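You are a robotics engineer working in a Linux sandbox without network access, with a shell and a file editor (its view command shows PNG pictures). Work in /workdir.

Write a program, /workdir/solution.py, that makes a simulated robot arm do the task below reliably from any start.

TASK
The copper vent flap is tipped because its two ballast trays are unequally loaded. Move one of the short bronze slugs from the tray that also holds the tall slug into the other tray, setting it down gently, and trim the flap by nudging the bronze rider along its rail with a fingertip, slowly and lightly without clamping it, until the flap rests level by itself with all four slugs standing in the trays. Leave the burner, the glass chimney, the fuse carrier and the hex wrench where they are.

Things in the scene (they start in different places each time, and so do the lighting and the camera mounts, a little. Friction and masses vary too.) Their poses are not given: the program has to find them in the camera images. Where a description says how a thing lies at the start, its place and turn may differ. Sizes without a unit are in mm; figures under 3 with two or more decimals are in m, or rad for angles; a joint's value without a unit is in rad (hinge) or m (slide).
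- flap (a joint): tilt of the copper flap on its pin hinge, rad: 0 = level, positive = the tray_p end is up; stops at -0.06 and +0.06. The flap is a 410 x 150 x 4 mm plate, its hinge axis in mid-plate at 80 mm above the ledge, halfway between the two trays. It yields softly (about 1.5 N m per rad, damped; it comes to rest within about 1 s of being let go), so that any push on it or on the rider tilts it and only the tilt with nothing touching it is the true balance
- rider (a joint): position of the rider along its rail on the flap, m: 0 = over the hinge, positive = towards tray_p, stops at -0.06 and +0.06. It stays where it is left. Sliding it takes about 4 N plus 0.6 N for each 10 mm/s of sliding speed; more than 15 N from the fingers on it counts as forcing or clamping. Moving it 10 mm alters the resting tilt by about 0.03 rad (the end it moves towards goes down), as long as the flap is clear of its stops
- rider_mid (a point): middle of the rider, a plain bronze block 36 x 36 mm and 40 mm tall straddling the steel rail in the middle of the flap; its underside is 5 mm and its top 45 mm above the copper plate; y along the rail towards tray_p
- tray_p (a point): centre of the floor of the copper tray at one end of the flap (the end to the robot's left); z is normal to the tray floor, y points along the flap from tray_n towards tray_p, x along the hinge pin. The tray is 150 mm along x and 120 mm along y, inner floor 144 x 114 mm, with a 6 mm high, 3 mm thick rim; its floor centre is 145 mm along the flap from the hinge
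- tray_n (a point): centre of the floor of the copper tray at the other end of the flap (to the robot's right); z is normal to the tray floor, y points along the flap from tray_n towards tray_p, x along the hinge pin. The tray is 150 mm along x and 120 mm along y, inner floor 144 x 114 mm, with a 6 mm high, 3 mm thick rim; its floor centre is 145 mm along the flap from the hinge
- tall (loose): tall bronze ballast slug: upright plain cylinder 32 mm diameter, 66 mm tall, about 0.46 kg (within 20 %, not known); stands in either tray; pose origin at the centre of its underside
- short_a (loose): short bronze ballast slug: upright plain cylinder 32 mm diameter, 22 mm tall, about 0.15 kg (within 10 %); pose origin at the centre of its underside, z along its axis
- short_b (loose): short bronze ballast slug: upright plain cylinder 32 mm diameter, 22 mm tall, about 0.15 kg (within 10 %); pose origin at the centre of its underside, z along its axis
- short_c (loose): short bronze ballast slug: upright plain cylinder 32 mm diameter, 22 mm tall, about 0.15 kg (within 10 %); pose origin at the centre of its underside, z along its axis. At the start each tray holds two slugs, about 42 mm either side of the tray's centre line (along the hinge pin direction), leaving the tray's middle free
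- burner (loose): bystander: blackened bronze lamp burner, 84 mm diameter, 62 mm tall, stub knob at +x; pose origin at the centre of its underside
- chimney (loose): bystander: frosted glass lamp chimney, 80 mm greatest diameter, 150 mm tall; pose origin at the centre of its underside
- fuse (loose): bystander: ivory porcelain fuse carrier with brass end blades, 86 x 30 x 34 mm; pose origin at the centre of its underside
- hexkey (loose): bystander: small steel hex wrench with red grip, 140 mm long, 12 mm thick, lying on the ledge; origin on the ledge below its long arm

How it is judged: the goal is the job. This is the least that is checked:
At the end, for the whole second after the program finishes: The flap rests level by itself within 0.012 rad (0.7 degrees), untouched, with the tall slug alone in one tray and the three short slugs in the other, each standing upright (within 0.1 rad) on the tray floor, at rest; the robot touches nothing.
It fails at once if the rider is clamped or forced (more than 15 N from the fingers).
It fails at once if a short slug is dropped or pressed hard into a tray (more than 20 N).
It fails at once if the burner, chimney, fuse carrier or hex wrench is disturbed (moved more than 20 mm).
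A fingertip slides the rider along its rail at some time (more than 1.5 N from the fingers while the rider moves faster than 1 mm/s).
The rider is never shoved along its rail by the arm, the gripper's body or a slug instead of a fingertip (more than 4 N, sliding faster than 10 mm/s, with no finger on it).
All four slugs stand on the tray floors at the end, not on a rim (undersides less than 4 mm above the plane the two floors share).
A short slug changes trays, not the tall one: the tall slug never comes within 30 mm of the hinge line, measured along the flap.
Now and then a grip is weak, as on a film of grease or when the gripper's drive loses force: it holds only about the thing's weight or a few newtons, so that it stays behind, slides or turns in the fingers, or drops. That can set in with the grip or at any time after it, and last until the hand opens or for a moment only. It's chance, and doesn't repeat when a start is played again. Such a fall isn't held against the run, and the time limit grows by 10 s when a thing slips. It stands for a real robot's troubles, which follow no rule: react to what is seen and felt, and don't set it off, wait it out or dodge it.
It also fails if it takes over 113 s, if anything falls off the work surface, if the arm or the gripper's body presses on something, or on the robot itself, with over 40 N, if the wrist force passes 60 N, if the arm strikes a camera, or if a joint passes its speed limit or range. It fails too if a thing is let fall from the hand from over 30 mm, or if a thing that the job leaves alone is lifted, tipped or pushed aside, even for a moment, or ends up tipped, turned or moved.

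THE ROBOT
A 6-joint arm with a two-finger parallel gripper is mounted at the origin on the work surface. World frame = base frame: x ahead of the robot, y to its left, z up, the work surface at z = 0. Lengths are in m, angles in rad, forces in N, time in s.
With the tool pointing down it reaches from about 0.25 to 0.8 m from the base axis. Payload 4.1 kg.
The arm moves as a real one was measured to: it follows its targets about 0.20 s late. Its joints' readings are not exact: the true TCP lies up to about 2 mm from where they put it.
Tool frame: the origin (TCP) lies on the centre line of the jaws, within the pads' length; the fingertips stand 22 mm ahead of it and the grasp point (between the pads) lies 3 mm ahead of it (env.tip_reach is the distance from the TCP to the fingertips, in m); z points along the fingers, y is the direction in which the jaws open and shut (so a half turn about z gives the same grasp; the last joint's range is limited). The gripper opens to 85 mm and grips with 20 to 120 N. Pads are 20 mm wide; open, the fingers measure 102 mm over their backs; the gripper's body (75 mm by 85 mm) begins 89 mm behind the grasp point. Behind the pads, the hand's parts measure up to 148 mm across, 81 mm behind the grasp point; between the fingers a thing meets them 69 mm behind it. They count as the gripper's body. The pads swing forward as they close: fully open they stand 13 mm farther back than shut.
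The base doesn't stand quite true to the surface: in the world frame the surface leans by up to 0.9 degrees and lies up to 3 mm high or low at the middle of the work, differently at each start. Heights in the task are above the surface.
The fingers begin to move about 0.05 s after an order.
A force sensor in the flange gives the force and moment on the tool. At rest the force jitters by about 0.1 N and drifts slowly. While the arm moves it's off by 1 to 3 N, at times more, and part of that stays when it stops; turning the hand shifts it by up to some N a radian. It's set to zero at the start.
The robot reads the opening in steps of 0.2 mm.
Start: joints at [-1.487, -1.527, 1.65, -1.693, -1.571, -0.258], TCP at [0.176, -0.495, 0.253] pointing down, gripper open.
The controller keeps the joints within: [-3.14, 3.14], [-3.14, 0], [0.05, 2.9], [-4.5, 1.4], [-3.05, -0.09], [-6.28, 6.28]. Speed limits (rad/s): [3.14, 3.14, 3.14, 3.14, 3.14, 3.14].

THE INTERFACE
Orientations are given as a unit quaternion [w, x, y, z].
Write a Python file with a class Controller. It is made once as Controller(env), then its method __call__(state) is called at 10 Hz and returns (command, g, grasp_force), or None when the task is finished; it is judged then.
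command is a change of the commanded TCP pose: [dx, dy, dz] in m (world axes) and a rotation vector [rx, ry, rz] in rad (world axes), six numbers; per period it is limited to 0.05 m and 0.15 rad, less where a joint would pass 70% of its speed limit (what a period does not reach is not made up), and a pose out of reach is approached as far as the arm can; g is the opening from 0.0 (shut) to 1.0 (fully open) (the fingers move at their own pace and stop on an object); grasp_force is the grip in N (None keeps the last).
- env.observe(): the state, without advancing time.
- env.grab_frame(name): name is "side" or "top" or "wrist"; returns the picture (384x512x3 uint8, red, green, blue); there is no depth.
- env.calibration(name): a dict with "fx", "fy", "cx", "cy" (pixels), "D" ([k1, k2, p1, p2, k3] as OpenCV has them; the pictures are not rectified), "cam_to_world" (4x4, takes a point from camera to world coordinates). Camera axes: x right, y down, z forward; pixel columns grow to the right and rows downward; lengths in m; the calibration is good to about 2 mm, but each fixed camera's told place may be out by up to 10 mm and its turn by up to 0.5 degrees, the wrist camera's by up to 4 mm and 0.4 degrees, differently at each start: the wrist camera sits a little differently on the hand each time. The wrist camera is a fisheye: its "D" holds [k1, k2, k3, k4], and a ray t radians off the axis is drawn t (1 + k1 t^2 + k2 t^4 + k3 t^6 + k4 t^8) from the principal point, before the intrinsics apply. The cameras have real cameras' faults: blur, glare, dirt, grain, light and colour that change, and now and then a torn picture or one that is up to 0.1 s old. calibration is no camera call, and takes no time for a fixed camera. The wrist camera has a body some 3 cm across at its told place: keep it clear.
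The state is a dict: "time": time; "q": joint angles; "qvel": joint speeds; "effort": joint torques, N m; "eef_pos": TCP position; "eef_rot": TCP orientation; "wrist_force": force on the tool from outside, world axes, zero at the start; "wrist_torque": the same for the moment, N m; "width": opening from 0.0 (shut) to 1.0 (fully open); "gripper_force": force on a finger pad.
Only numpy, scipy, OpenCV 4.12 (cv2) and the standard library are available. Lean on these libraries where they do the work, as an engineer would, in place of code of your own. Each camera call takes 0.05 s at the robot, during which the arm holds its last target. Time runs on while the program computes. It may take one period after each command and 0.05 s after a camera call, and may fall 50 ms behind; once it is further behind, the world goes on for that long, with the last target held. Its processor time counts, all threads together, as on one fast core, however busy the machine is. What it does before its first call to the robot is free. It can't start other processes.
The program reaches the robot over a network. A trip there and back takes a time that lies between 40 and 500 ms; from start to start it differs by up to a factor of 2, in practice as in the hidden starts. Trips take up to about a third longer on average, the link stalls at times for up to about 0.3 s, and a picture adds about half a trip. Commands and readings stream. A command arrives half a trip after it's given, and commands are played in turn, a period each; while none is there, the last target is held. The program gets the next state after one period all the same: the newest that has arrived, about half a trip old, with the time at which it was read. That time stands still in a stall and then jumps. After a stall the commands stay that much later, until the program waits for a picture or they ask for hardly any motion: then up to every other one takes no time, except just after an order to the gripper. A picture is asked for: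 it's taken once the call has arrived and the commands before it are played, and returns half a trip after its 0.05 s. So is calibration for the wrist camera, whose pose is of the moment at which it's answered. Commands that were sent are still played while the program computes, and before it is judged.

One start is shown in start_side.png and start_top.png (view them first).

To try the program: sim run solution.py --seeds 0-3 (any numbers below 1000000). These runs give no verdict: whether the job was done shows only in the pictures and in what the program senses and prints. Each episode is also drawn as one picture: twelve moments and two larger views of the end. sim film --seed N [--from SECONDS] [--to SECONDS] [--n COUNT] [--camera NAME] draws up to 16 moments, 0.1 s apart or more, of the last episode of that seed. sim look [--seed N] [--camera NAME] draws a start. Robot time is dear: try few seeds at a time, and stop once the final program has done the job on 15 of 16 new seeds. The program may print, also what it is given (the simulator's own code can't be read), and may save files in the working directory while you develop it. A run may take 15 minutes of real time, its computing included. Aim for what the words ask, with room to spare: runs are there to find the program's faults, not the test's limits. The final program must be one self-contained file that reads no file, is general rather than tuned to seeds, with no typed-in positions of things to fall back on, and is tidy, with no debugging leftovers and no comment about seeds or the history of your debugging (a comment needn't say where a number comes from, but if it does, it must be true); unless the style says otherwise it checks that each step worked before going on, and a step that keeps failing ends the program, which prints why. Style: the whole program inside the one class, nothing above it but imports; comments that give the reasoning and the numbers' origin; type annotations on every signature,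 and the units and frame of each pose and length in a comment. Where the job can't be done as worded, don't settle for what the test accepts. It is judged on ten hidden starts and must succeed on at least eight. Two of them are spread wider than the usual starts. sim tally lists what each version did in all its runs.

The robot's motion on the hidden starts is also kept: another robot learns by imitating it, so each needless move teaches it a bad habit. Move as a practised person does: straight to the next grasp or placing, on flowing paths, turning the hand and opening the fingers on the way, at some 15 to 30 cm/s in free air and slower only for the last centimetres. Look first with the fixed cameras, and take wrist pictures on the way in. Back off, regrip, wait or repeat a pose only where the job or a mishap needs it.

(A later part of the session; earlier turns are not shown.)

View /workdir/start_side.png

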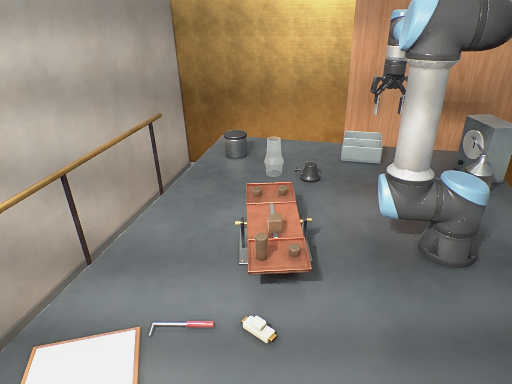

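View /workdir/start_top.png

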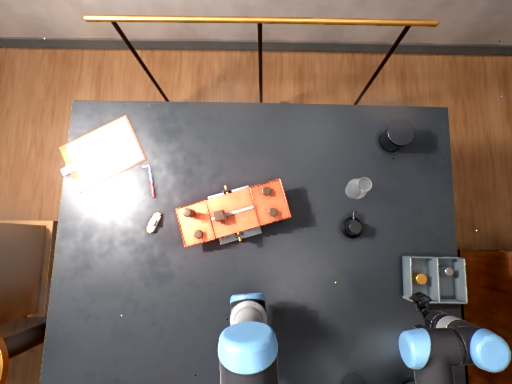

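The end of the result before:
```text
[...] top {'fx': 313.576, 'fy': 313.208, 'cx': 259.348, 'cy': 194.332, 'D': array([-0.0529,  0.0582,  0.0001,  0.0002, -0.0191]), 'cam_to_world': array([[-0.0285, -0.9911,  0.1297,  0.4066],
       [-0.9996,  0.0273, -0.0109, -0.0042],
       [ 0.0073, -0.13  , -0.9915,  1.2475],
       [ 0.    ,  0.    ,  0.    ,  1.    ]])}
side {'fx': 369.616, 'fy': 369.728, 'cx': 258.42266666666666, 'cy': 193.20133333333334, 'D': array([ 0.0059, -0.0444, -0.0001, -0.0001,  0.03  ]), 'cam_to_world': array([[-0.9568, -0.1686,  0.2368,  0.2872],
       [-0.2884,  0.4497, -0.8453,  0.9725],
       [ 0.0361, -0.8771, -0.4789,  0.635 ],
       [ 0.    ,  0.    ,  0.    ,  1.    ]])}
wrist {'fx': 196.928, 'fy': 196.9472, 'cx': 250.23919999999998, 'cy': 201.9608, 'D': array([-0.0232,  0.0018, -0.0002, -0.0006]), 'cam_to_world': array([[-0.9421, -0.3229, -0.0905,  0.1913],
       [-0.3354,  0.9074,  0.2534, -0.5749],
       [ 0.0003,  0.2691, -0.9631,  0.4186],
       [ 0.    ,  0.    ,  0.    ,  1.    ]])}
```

```bash
cd /workdir; cat > ren.py <<'E'
import os
ids=[71151129,92417274,69482510,74569598,73303665,100429732,77530097,69948898,61972053,117641867,76364482,126601785]
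for i,k in enumerate(ids): os.rename(f'data/s_{k}.pk',f'data/start{i}.pk')
E
python3 ren.py; python3 -c "
import pickle,cv2,numpy as np
from scipy.spatial.transform import Rotation as R
np.set_printoptions(precision=4,suppress=True)
T=[];S=[]
for i in range(12):
    d=pickle.load(open(f'data/start{i}.pk','rb'))
    T.append(cv2.resize(d['top'][0][125:265,160:350,::-1],None,fx=2.5,fy=2.5,interpolation=cv2.INTER_CUBIC))
    S.append(cv2.resize(d['side'][0][145:285,160:350,::-1],None,fx=2.5,fy=2.5,interpolation=cv2.INTER_CUBIC))
    q=d['st']['eef_rot'];Rt=R.from_quat(q[[1,2,3,0]]).as_matrix();C=d['cwrist']['cam_to_world']
    if i<3:print(Rt.T@C[:3,:3],Rt.T@(C[:3,3]-d['st']['eef_pos']))
for n,X in (('t',T),('s',S)):cv2.imwrite(n+'.png',np.vstack([np.hstack(X[4*i:4*i+4]) for i in range(3)]))
"
```

View /workdir/t.png

View /workdir/s.png

```text
[[ 0.0002 -0.9631 -0.269 ]
 [ 1.      0.0001  0.0003]
 [-0.0003 -0.269   0.9631]] [ 0.0807  0.0124 -0.1655]
[[ 0.0002 -0.9631 -0.269 ]
 [ 1.      0.0001  0.0003]
 [-0.0003 -0.269   0.9631]] [ 0.0807  0.0124 -0.1655]
[[ 0.0002 -0.9631 -0.269 ]
 [ 1.      0.0001  0.0003]
 [-0.0003 -0.269   0.9631]] [ 0.0807  0.0124 -0.1655]
```

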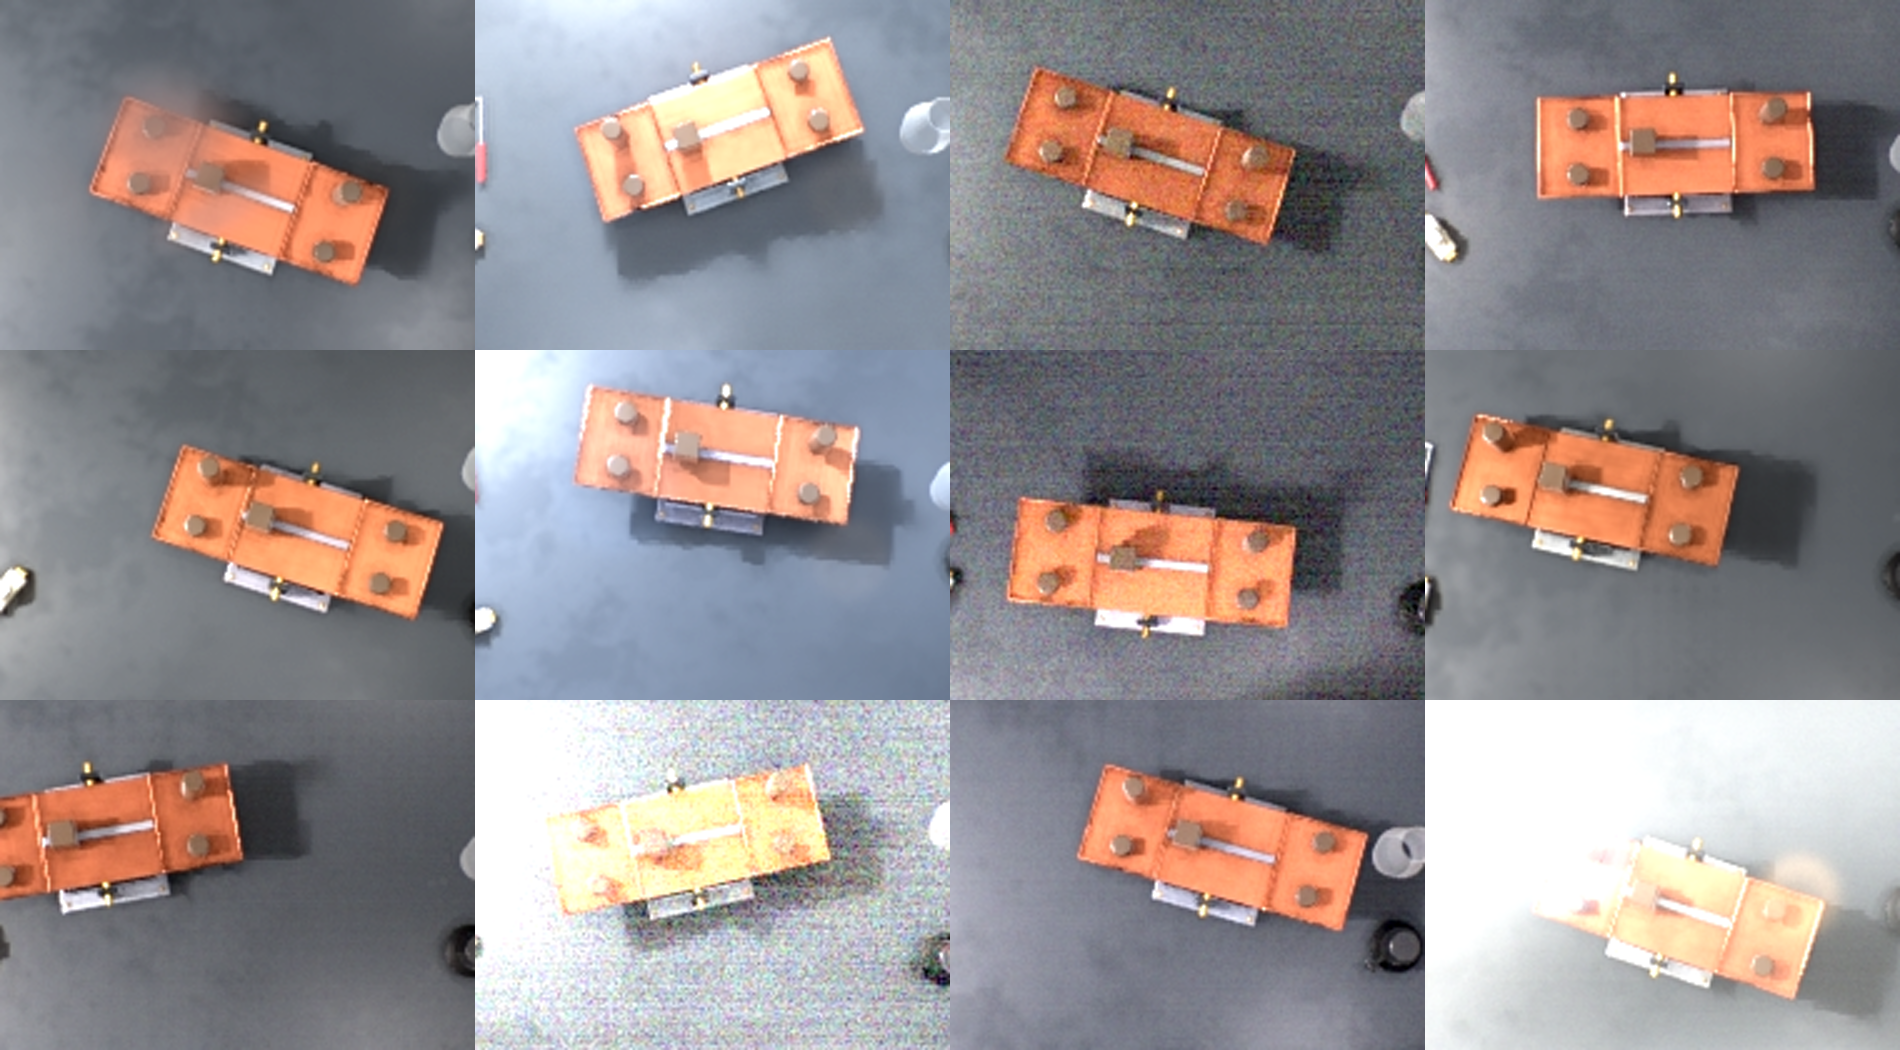

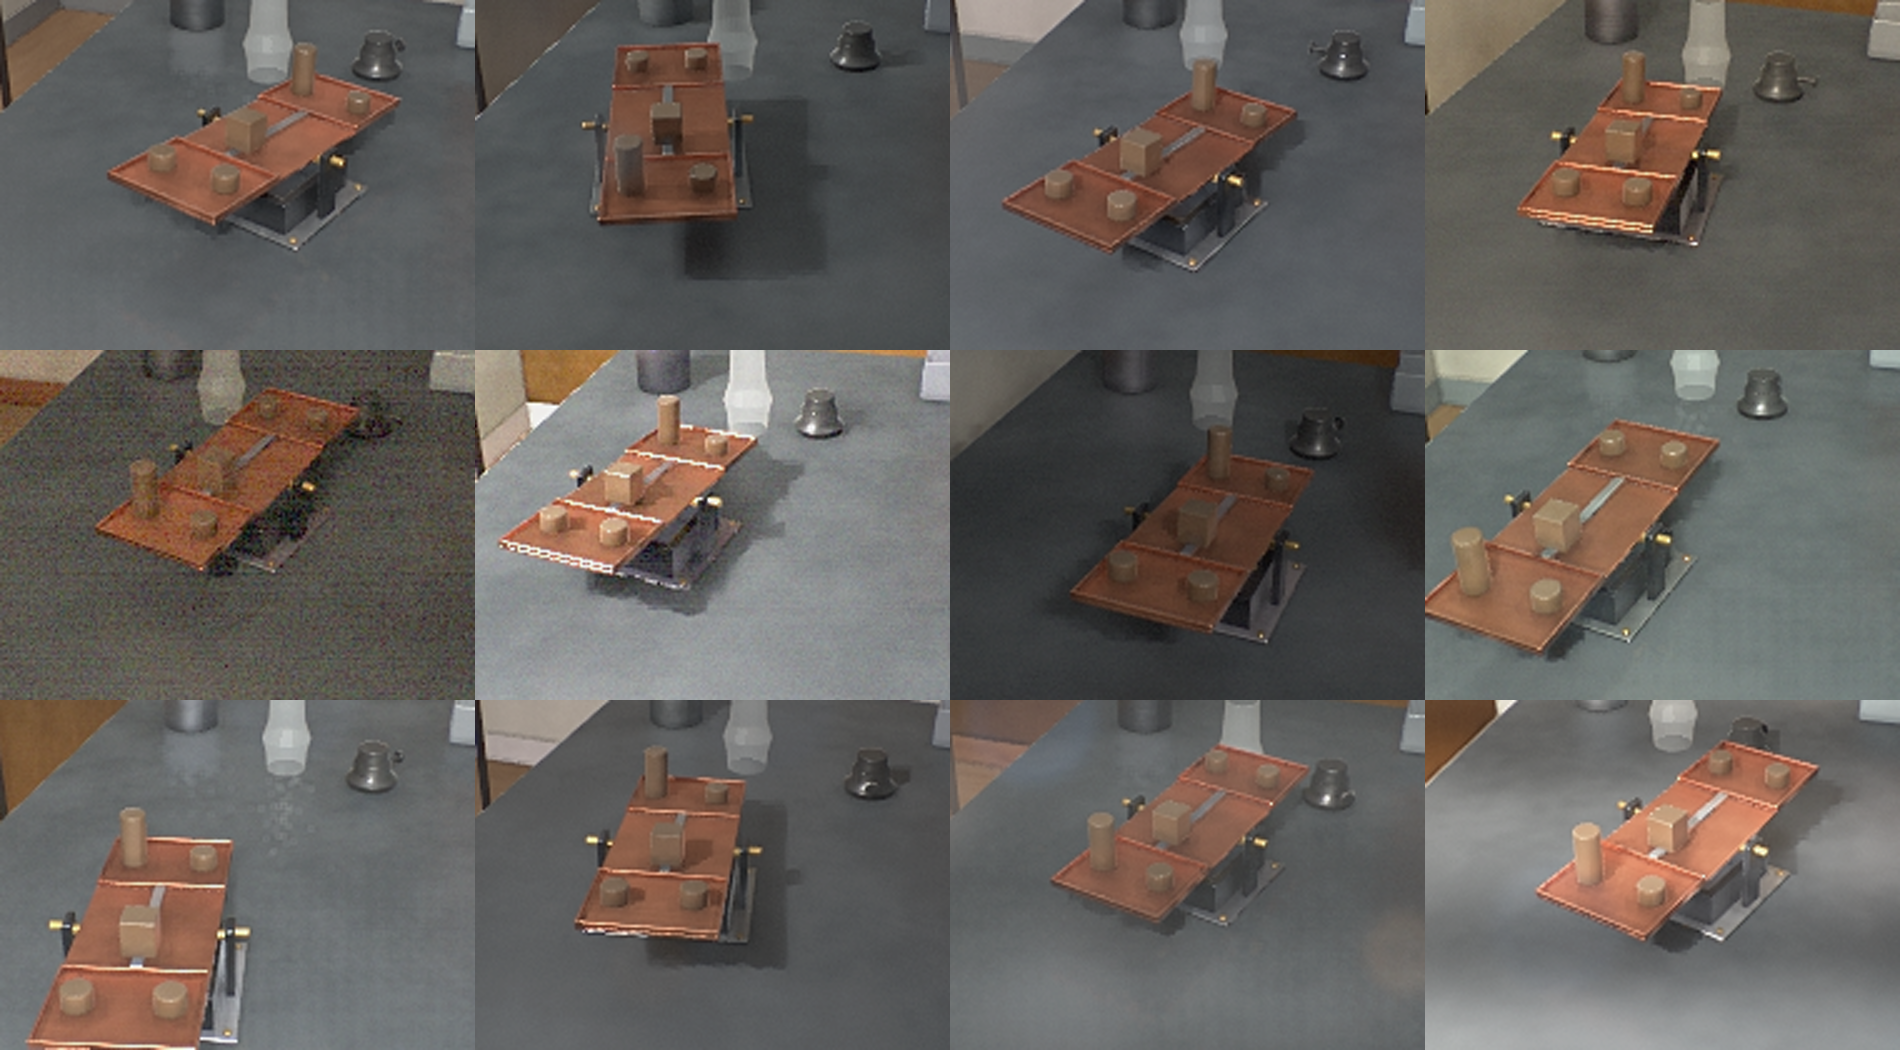

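```bash
cd /workdir; cat > coarse.py <<'E'
import numpy as np, cv2, pickle, time
def proj(P,c):
    T=c['cam_to_world']; p=(P-T[:3,3])@T[:3,:3]; D=c['D']
    if len(D)==4:
        r=np.hypot(p[...,0],p[...,1])+1e-12; t=np.arctan2(r,p[...,2]); s=t*(1+t*t*(D[0]+t*t*(D[1]+t*t*(D[2]+t*t*D[3]))))/r
        x,y=p[...,0]*s,p[...,1]*s
    else:
        a,b=p[...,0]/p[...,2],p[...,1]/p[...,2]; r=a*a+b*b; k=1+r*(D[0]+r*(D[1]+r*D[4]))
        x=a*k+2*D[2]*a*b+D[3]*(r+2*a*a); y=b*k+D[2]*(r+2*b*b)+2*D[3]*a*b
    return np.stack([c['fx']*x+c['cx'],c['fy']*y+c['cy']],-1)
def red(im):
    f=cv2.GaussianBlur(im.astype(np.float32),(0,0),1.0)
    return (f[...,0]-f[...,2])/(f[...,0]+f[...,2]+20)
def coarse(views):
    s=0.006; xs=np.arange(0.1,1.0,s); ys=np.arange(-0.55,0.55,s)
    G=np.stack(np.meshgrid(xs,ys,[0.085],indexing='ij'),-1)[:,:,0]
    M=0
    for im,c in views:
        uv=proj(G,c).astype(np.float32); m=cv2.remap(red(im),uv[...,0],uv[...,1],cv2.INTER_LINEAR)
        M=M+np.clip((m-np.median(m))/0.25,0,1)
    best=(-1,)
    k=np.arange(-42,43)*s; X,Y=np.meshgrid(k,k,indexing='ij')
    for a in np.radians(np.arange(-60,61,3)):
        u=np.abs(X*np.cos(a)+Y*np.sin(a)); v=np.abs(-X*np.sin(a)+Y*np.cos(a))
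        i=(u<0.075)&(v<0.205); o=(u<0.105)&(v<0.235)&~i
        r=cv2.filter2D(M,-1,(i/i.sum()-o/o.sum()).astype(np.float32))
        j=np.unravel_index(r.argmax(),r.shape)
        if r[j]>best[0]: best=(r[j],xs[j[0]],ys[j[1]],a)
    return best
if __name__=='__main__':
  for i in range(12):
    d=pickle.load(open(f'data/start{i}.pk','rb'));t=time.time()
    print(i,[np.round(coarse([(d[c][0],d['c'+c]) for c in cs]),3) for cs in (['top'],['side'],['top','side'])],time.time()-t)
E
python3 coarse.py
(sed '/^if __name__/,$d' coarse.py; cat <<'E'
from scipy.spatial.transform import Rotation as R
class Controller:
    def __init__(s, env): s.env=env; s.gen=None; s.log=[]; s.pics=[]
    def __call__(s, st):
        s.st=st; s.log.append(st)
        if s.gen is None: s.gen=s.run()
        return next(s.gen,None)
    def move(s,p,r,T,g):
        n=int(T*10); p0=s.p.copy(); rv=(r*s.r.inv()).as_rotvec(); u=np.linspace(0,1,n+1); u=u**3*(10-15*u+6*u*u)
        for d in np.diff(u): yield (np.r_[d*(p-p0),d*rv],g,None)
        s.p=p; s.r=r
        for _ in range(4): yield (np.zeros(6),g,None)
    def snap(s):
        e=s.env; im=e.grab_frame('wrist'); st=e.observe(); c=e.calibration('wrist'); s.pics.append(dict(im=im,st=st,c=c,side=e.grab_frame('side'),p=s.p))
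    def run(s):
        e=s.env; s.p=s.st['eef_pos'].copy(); s.r=R.from_quat(s.st['eef_rot'][[1,2,3,0]])
        V=[(e.grab_frame(c),e.calibration(c)) for c in ('top','side')]
        _,x,y,a=coarse(V); Z=R.from_euler('z',a); r=Z*R.from_euler('x',np.pi); o=np.array([x,y,0.082])
        for q,T,g in (([-0.042,-0.145,0.15],2.5,1),([-0.042,-0.145,0.085],0.8,.65),([0,0,0.1],1.2,.65),([0,-0.02,0.045],0.8,.65),([0,-0.02,0.1],0.8,.65),([0,0.145,0.1],1.2,0)):
            yield from s.move(o+Z.apply(q),r,T,g); s.snap()
        pickle.dump(dict(V=V,pics=s.pics,log=s.log,o=o,a=a),open(f'data/fly_{x:.3f}_{y:.3f}.pk','wb'))
E
) > fly.py; sim run fly.py --seeds 0-2; ls data
```

```text
0 [array([0.713, 0.994, 0.14 , 0.   ]), array([ 0.743,  0.514,  0.008, -0.419]), array([ 1.329,  0.52 , -0.01 , -0.367])] 0.1946873664855957
1 [array([0.762, 0.604, 0.002, 0.314]), array([0.74 , 0.604, 0.02 , 0.314]), array([1.431, 0.61 , 0.002, 0.314])] 0.1865370273590088
2 [array([ 0.752,  0.58 ,  0.05 , -0.314]), array([ 0.732,  0.58 ,  0.068, -0.367]), array([ 1.446,  0.58 ,  0.056, -0.314])] 0.18082785606384277
3 [array([ 0.734,  0.574, -0.004,  0.052]), array([ 0.747,  0.574, -0.004,  0.   ]), array([ 1.48 ,  0.574, -0.004,  0.   ])] 0.18346118927001953
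4 [array([ 0.78 ,  0.538, -0.076, -0.314]), array([ 0.655,  0.544, -0.046, -0.262]), array([ 1.364,  0.538, -0.082, -0.262])] 0.18321800231933594
5 [array([ 0.777,  0.64 , -0.016, -0.157]), array([ 0.674,  0.64 , -0.004, -0.209]), array([ 1.429,  0.64 , -0.016, -0.209])] 0.18257808685302734
6 [array([ 0.73 ,  0.496,  0.038, -0.105]), array([ 0.784,  0.496,  0.038, -0.105]), array([ 1.514,  0.496,  0.038, -0.105])] 0.18767309188842773
7 [array([ 0.767,  0.592,  0.116, -0.157]), array([ 0.668,  0.598,  0.14 , -0.157]), array([ 1.396,  0.598,  0.116, -0.157])] 0.1877896785736084
8 [array([0.74 , 0.598, 0.194, 0.157]), array([0.812, 0.598, 0.182, 0.157]), array([1.54 , 0.598, 0.188, 0.157])] 0.19132566452026367
9 [array([ 0.712,  0.994, -0.55 ,  0.   ]), array([0.769, 0.598, 0.068, 0.157]), array([1.155, 0.604, 0.05 , 0.209])] 0.18955755233764648
10 [array([ 0.777,  0.568, -0.064, -0.262]), array([ 0.65 ,  0.568, -0.022, -0.209]), array([ 1.361,  0.562, -0.064, -0.209])] 0.1864473819732666
11 [array([ 0.421,  0.472, -0.046, -0.314]), array([ 0.658,  0.514,  0.014, -0.262]), array([ 0.88 ,  0.49 , -0.046, -0.262])] 0.18025612831115723
seed 0: stopped at 10.38 s: the force at the wrist passed 60 N (10.38 s, 0.08 s of it while the program computed)
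  peaks (forces smoothed over 0.04 s; joint_speed as a share of its limit): {'wrist_N': 62.65, 'joint_speed': 0.23}
seed 1: stopped at 9.79 s: the force at the wrist passed 60 N (9.79 s, 0.08 s of it while the program computed)
  peaks (forces smoothed over 0.04 s; joint_speed as a share of its limit): {'wrist_N': 63.79, 'joint_speed': 0.26}
seed 2: stopped at 11.79 s: the force at the wrist passed 60 N (11.79 s, 0.08 s of it while the program computed)
  peaks (forces smoothed over 0.04 s; joint_speed as a share of its limit): {'wrist_N': 64.0, 'joint_speed': 0.28}
seed 0 drawn, picture: /workdir/pics/film_15_0.png
seed 1 drawn, picture: /workdir/pics/film_15_1.png
seed 2 drawn, picture: /workdir/pics/film_15_2.png
3 run
start0.pk
start1.pk
start10.pk
start11.pk
start2.pk
start3.pk
start4.pk
start5.pk
start6.pk
start7.pk
start8.pk
start9.pk
```

View /workdir/pics/film_15_0.png

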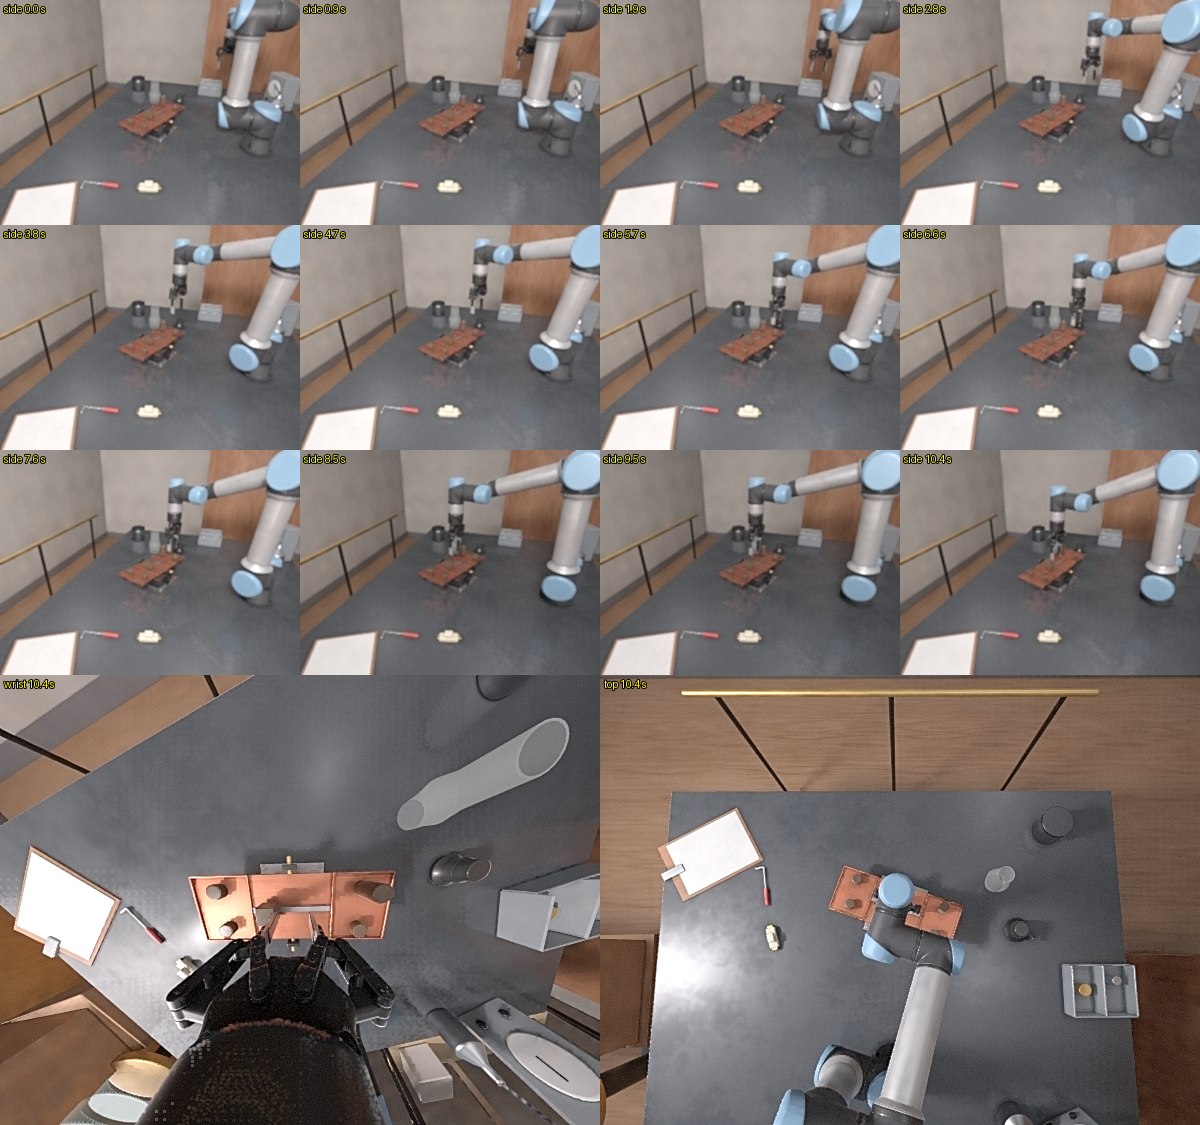

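```bash
cd /workdir; python3 - <<'E'
s=open('fly.py').read()
s=s.replace("(([-0.042,-0.145,0.15],2.5,1),([-0.042,-0.145,0.085],0.8,.65),([0,0,0.1],1.2,.65),([0,-0.02,0.045],0.8,.65),([0,-0.02,0.1],0.8,.65),([0,0.145,0.1],1.2,0))","(([-0.042,-0.145,0.12],2.5,.65),([0,0.04,0.085],1.2,.65),([0,-0.04,0.085],0.8,.65),([0,-0.045,0.05],0.8,.65))")
s=s.replace("        pickle.dump(","            pickle.dump(")
open('fly.py','w').write(s)
E
sim run fly.py --seeds 0-4; ls data; python3 -c "
import pickle,glob,cv2,numpy as np
F=sorted(glob.glob('data/fly*'))
cv2.imwrite('m.png',np.vstack([np.hstack([cv2.resize(p['im'][80:320,60:460,::-1],None,fx=1.25,fy=1.25,interpolation=cv2.INTER_CUBIC) for p in pickle.load(open(f,'rb'))['pics']]) for f in F]))"
```

View /workdir/m.png

```text
seed 0: ran (13.09 s, 0.07 s of it while the program computed)
  peaks (forces smoothed over 0.04 s; joint_speed as a share of its limit): {'wrist_N': 0.82, 'joint_speed': 0.23}
seed 1: ran (12.25 s, 0.07 s of it while the program computed)
  peaks (forces smoothed over 0.04 s; joint_speed as a share of its limit): {'wrist_N': 0.84, 'joint_speed': 0.26}
seed 2: ran (14.89 s, 0.07 s of it while the program computed)
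  peaks (forces smoothed over 0.04 s; joint_speed as a share of its limit): {'wrist_N': 0.82, 'joint_speed': 0.28}
seed 3: ran (13.47 s, 0.07 s of it while the program computed)
  peaks (forces smoothed over 0.04 s; joint_speed as a share of its limit): {'wrist_N': 0.83, 'joint_speed': 0.25}
seed 4: ran (13.19 s, 0.07 s of it while the program computed)
  peaks (forces smoothed over 0.04 s; joint_speed as a share of its limit): {'wrist_N': 0.84, 'joint_speed': 0.2}
seed 0 drawn, picture: /workdir/pics/film_20_0.png
seed 1 drawn, picture: /workdir/pics/film_20_1.png
seed 2 drawn, picture: /workdir/pics/film_20_2.png
seed 3 drawn, picture: /workdir/pics/film_20_3.png
seed 4 drawn, picture: /workdir/pics/film_20_4.png
5 run
fly_0.520_-0.010.pk
fly_0.538_-0.082.pk
fly_0.574_-0.004.pk
fly_0.580_0.056.pk
fly_0.610_0.002.pk
start0.pk
start1.pk
start10.pk
start11.pk
start2.pk
start3.pk
start4.pk
start5.pk
start6.pk
start7.pk
start8.pk
start9.pk
```

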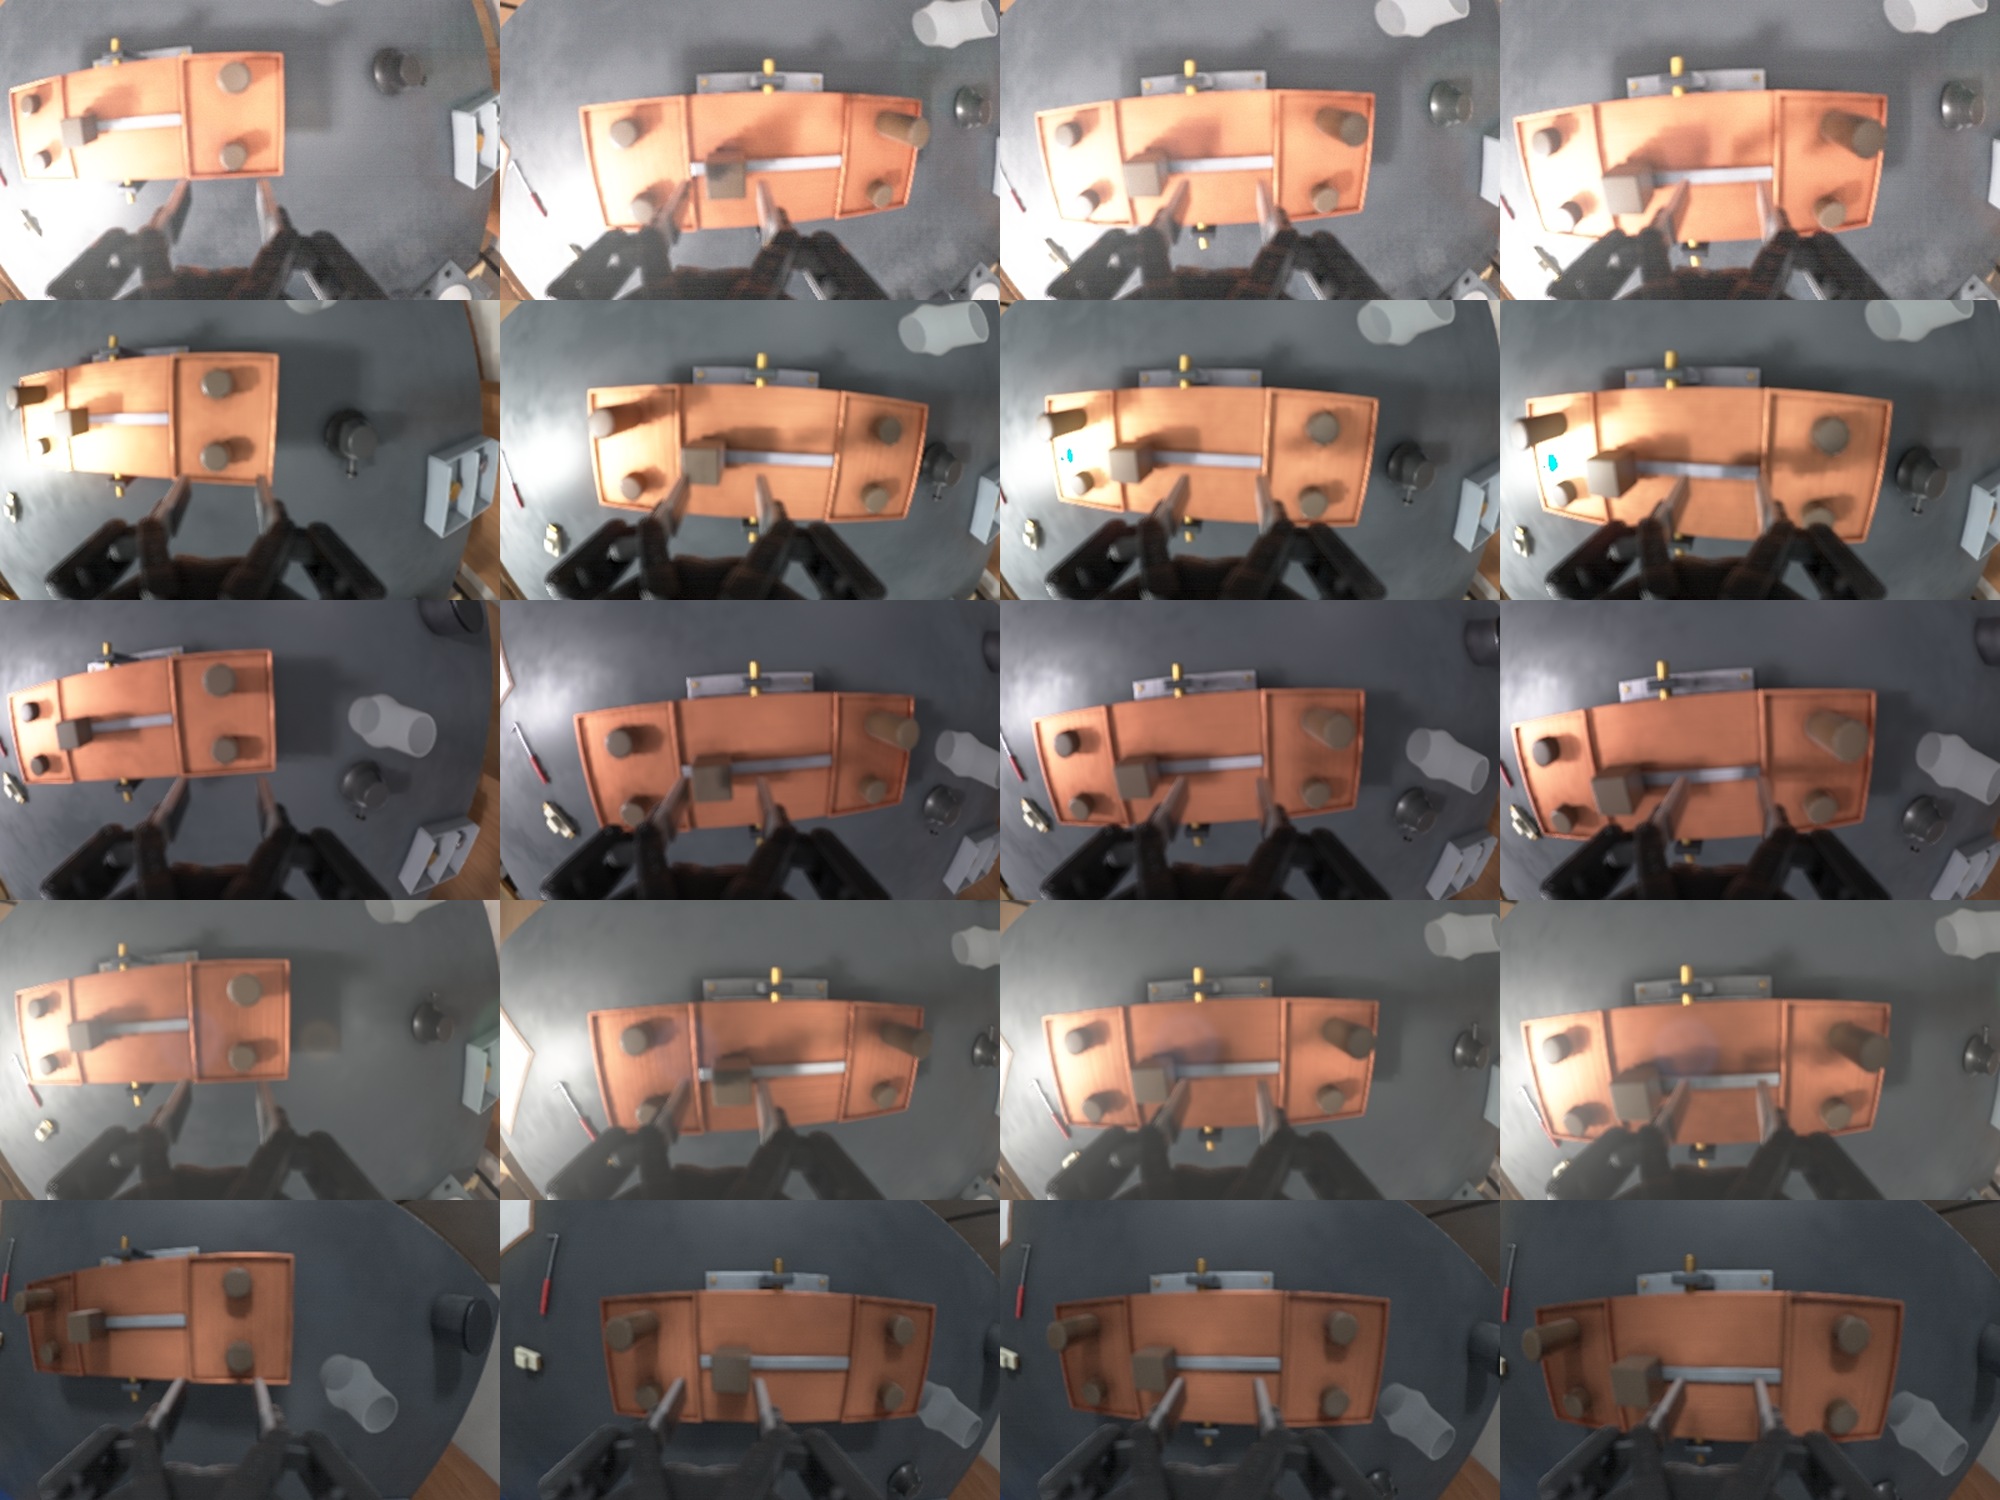

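```bash
cd /workdir; python3 -c "
import pickle,glob,cv2,numpy as np
F=sorted(glob.glob('data/fly*'))
D=[pickle.load(open(f,'rb')) for f in F]
def ch(im):
    f=im.astype(np.float32);return f
rows=[]
for k in (2,1):
    im=D[k]['pics'][3]['im'][110:300,60:390]; f=im.astype(np.float32)
    a=np.clip((f[...,0]-f[...,2])/(f[...,0]+f[...,2]+20)*400+60,0,255).astype(np.uint8)
    rows.append(np.hstack([cv2.resize(x,None,fx=3,fy=3,interpolation=cv2.INTER_CUBIC) for x in (im[...,::-1],cv2.merge([a]*3))]))
r=[]
for k in (2,1):
  for j in (0,3):
    im=D[k]['pics'][j]['side'][150:283,180:304]; r.append(cv2.resize(im[...,::-1],(495,531),interpolation=cv2.INTER_CUBIC))
rows.append(np.hstack(r))
cv2.imwrite('m.png',np.vstack(rows))
np.set_printoptions(precision=4,suppress=True,linewidth=200)
for s in D[2]['log']: print(round(s['time'],3),s['eef_pos'],s['wrist_force'],round(s['width'],3))
for p in D[2]['pics']: print(p['st']['time'],p['st']['eef_pos'],p['p'])
"
```

View /workdir/m.png

```text
0.0 [ 0.176  -0.4946  0.2532] [0. 0. 0.] 1.0
0.883 [ 0.176  -0.4946  0.2532] [-0.2087 -0.0155 -0.1432] 1.0
0.983 [ 0.176  -0.4946  0.2532] [-0.1094 -0.3557 -0.0891] 1.0
1.075 [ 0.176  -0.4946  0.2532] [-0.1598 -0.3702  0.1855] 0.994
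1.192 [ 0.1761 -0.4945  0.2531] [-0.2772 -0.0308 -0.18  ] 0.799
1.275 [ 0.1764 -0.4941  0.2531] [-0.3065  0.2637 -0.4785] 0.66
1.383 [ 0.1781 -0.4926  0.2528] [-0.1414 -0.8396 -0.104 ] 0.651
1.483 [ 0.181  -0.4898  0.2524] [-0.0089 -1.124  -1.5481] 0.651
1.575 [ 0.1858 -0.4852  0.2517] [-1.6677 -1.1152 -0.1122] 0.651
1.658 [ 0.1922 -0.479   0.2508] [-1.2896  0.1078 -0.3596] 0.651
1.758 [ 0.2025 -0.4693  0.2494] [-0.5255 -1.3683  0.535 ] 0.651
1.875 [ 0.2182 -0.4543  0.2472] [-0.156  -1.2232 -2.0585] 0.651
1.992 [ 0.2384 -0.4352  0.2443] [-0.8568  0.0139 -0.6691] 0.651
2.083 [ 0.2569 -0.4175  0.2417] [-2.2957 -0.2121 -0.0414] 0.651
2.175 [ 0.2761 -0.3992  0.239 ] [-1.8748  0.2957 -2.0655] 0.651
2.275 [ 0.2986 -0.3776  0.2357] [ 0.3282 -0.0834 -1.1551] 0.651
2.392 [ 0.3275 -0.35    0.2316] [-3.2921 -0.6949  1.8229] 0.651
2.483 [ 0.3513 -0.3272  0.2283] [-1.8836 -1.5845 -1.3701] 0.651
2.583 [ 0.3773 -0.302   0.2245] [-0.564  -0.686  -2.7308] 0.651
2.683 [ 0.4027 -0.2772  0.2209] [-0.8094 -0.3214 -2.3309] 0.651
2.783 [ 0.4269 -0.2535  0.2174] [-1.4528 -1.7569 -0.8257] 0.651
2.892 [ 0.4511 -0.2297  0.2139] [-2.2179  0.2481 -1.8128] 0.651
2.975 [ 0.4679 -0.2131  0.2115] [-1.3335 -0.6528 -1.6911] 0.651
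3.075 [ 0.4856 -0.1955  0.2089] [-3.6063 -1.0739 -0.3313] 0.651
3.175 [ 0.5003 -0.1808  0.2067] [-1.6944  1.787  -1.5675] 0.651
3.275 [ 0.5119 -0.1692  0.205 ] [-1.8678  1.2623 -1.3126] 0.651
3.383 [ 0.521  -0.16    0.2036] [-2.6867 -0.6291 -1.106 ] 0.651
3.442 [ 0.5245 -0.1565  0.2031] [-2.6822 -0.4009 -0.3384] 0.651
3.567 [ 0.5292 -0.1518  0.2024] [-2.6279  0.2996 -0.381 ] 0.651
3.692 [ 0.5311 -0.1499  0.2021] [-2.7685 -0.3904 -1.2743] 0.651
4.883 [ 0.532 -0.149  0.202] [-2.8147 -0.2183 -0.6444] 0.651
4.983 [ 0.532 -0.149  0.202] [-2.8012  0.2408 -1.016 ] 0.651
5.067 [ 0.532 -0.149  0.202] [-2.4924 -0.0884 -0.6971] 0.651
5.183 [ 0.532  -0.1488  0.202 ] [-2.5704  0.1268 -1.3415] 0.651
5.25 [ 0.5322 -0.1482  0.2019] [-2.513  -0.3118 -0.9695] 0.651
5.392 [ 0.5336 -0.1422  0.2007] [-1.9568 -1.3023 -0.1152] 0.651
5.492 [ 0.5362 -0.1317  0.1987] [-1.4075 -1.4546 -1.5034] 0.651
5.592 [ 0.5399 -0.1158  0.1957] [-1.5972 -1.194  -1.1615] 0.651
5.667 [ 0.5437 -0.1003  0.1928] [-2.4103 -1.0974  0.527 ] 0.651
5.783 [ 0.5505 -0.0714  0.1872] [-1.5297 -1.6905 -1.014 ] 0.651
5.883 [ 0.5567 -0.0448  0.1823] [-3.2083  1.4883 -1.0596] 0.651
5.967 [ 0.5615 -0.0234  0.1782] [-1.9077  1.1892 -0.0404] 0.651
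6.083 [0.567  0.0022 0.1734] [-1.7329  0.0075 -2.0863] 0.651
6.175 [0.5701 0.0171 0.1705] [-1.9814 -0.4543 -0.8138] 0.651
6.283 [0.5724 0.0281 0.1685] [-1.3351  0.1478 -0.5614] 0.651
6.375 [0.5733 0.0326 0.1676] [-1.9824  0.5313 -1.5717] 0.651
7.6 [0.574 0.036 0.167] [-2.183  -0.1677  0.3091] 0.651
7.7 [0.574 0.036 0.167] [-2.1878 -0.1969  0.1628] 0.651
7.825 [0.574 0.036 0.167] [-2.2018 -0.043   0.2661] 0.651
7.9 [0.574  0.0358 0.167 ] [-2.3531 -0.0634  0.2986] 0.651
8.0 [0.574  0.0343 0.167 ] [-2.4816  0.5727 -0.4674] 0.651
8.117 [0.574  0.0278 0.167 ] [-1.7462 -0.0858 -0.1677] 0.651
8.225 [0.5741 0.0156 0.167 ] [-2.1567  0.7988 -0.9796] 0.651
8.3 [0.5742 0.0049 0.167 ] [-2.6603  0.6634  0.778 ] 0.651
8.408 [ 0.5743 -0.012   0.167 ] [-1.6232 -0.887  -0.4664] 0.651
8.517 [ 0.5742 -0.027   0.167 ] [-0.4311 -0.1639 -0.8304] 0.651
8.6 [ 0.5742 -0.035   0.167 ] [-1.3814  0.0897 -0.6614] 0.651
8.7 [ 0.5741 -0.0404  0.167 ] [-1.9458  0.1524 -0.5966] 0.651
9.875 [ 0.574 -0.044  0.167] [-2.2855  0.6636 -0.9179] 0.651
9.958 [ 0.574 -0.044  0.167] [-2.0976  0.7189 -0.9243] 0.651
10.067 [ 0.574 -0.044  0.167] [-1.7967  0.901  -0.9158] 0.651
10.167 [ 0.574  -0.044   0.1668] [-1.6249  0.6462 -0.6804] 0.651
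10.25 [ 0.574  -0.0441  0.1662] [-2.0406 -0.1563 -0.9455] 0.651
10.367 [ 0.5741 -0.0445  0.1638] [-3.0958  0.3476 -0.9574] 0.651
10.475 [ 0.5741 -0.0451  0.1592] [-2.5452 -0.5389 -0.4724] 0.651
10.575 [ 0.5741 -0.046   0.1531] [-2.2421  0.4025 -0.6389] 0.651
10.675 [ 0.5741 -0.047   0.1461] [-2.3628 -0.4328 -1.4438] 0.651
10.775 [ 0.574  -0.0479  0.1399] [-2.182   0.0749 -1.2242] 0.651
10.867 [ 0.574  -0.0485  0.1359] [-1.6456 -0.3464 -0.5649] 0.651
10.975 [ 0.574  -0.0488  0.1335] [-1.5991  0.0785 -0.7819] 0.651
4.1333 [ 0.532 -0.149  0.202] [ 0.532 -0.149  0.202]
6.8 [0.574 0.036 0.167] [0.574 0.036 0.167]
9.1083 [ 0.574  -0.0439  0.167 ] [ 0.574 -0.044  0.167]
11.4 [ 0.574 -0.049  0.132] [ 0.574 -0.049  0.132]
```

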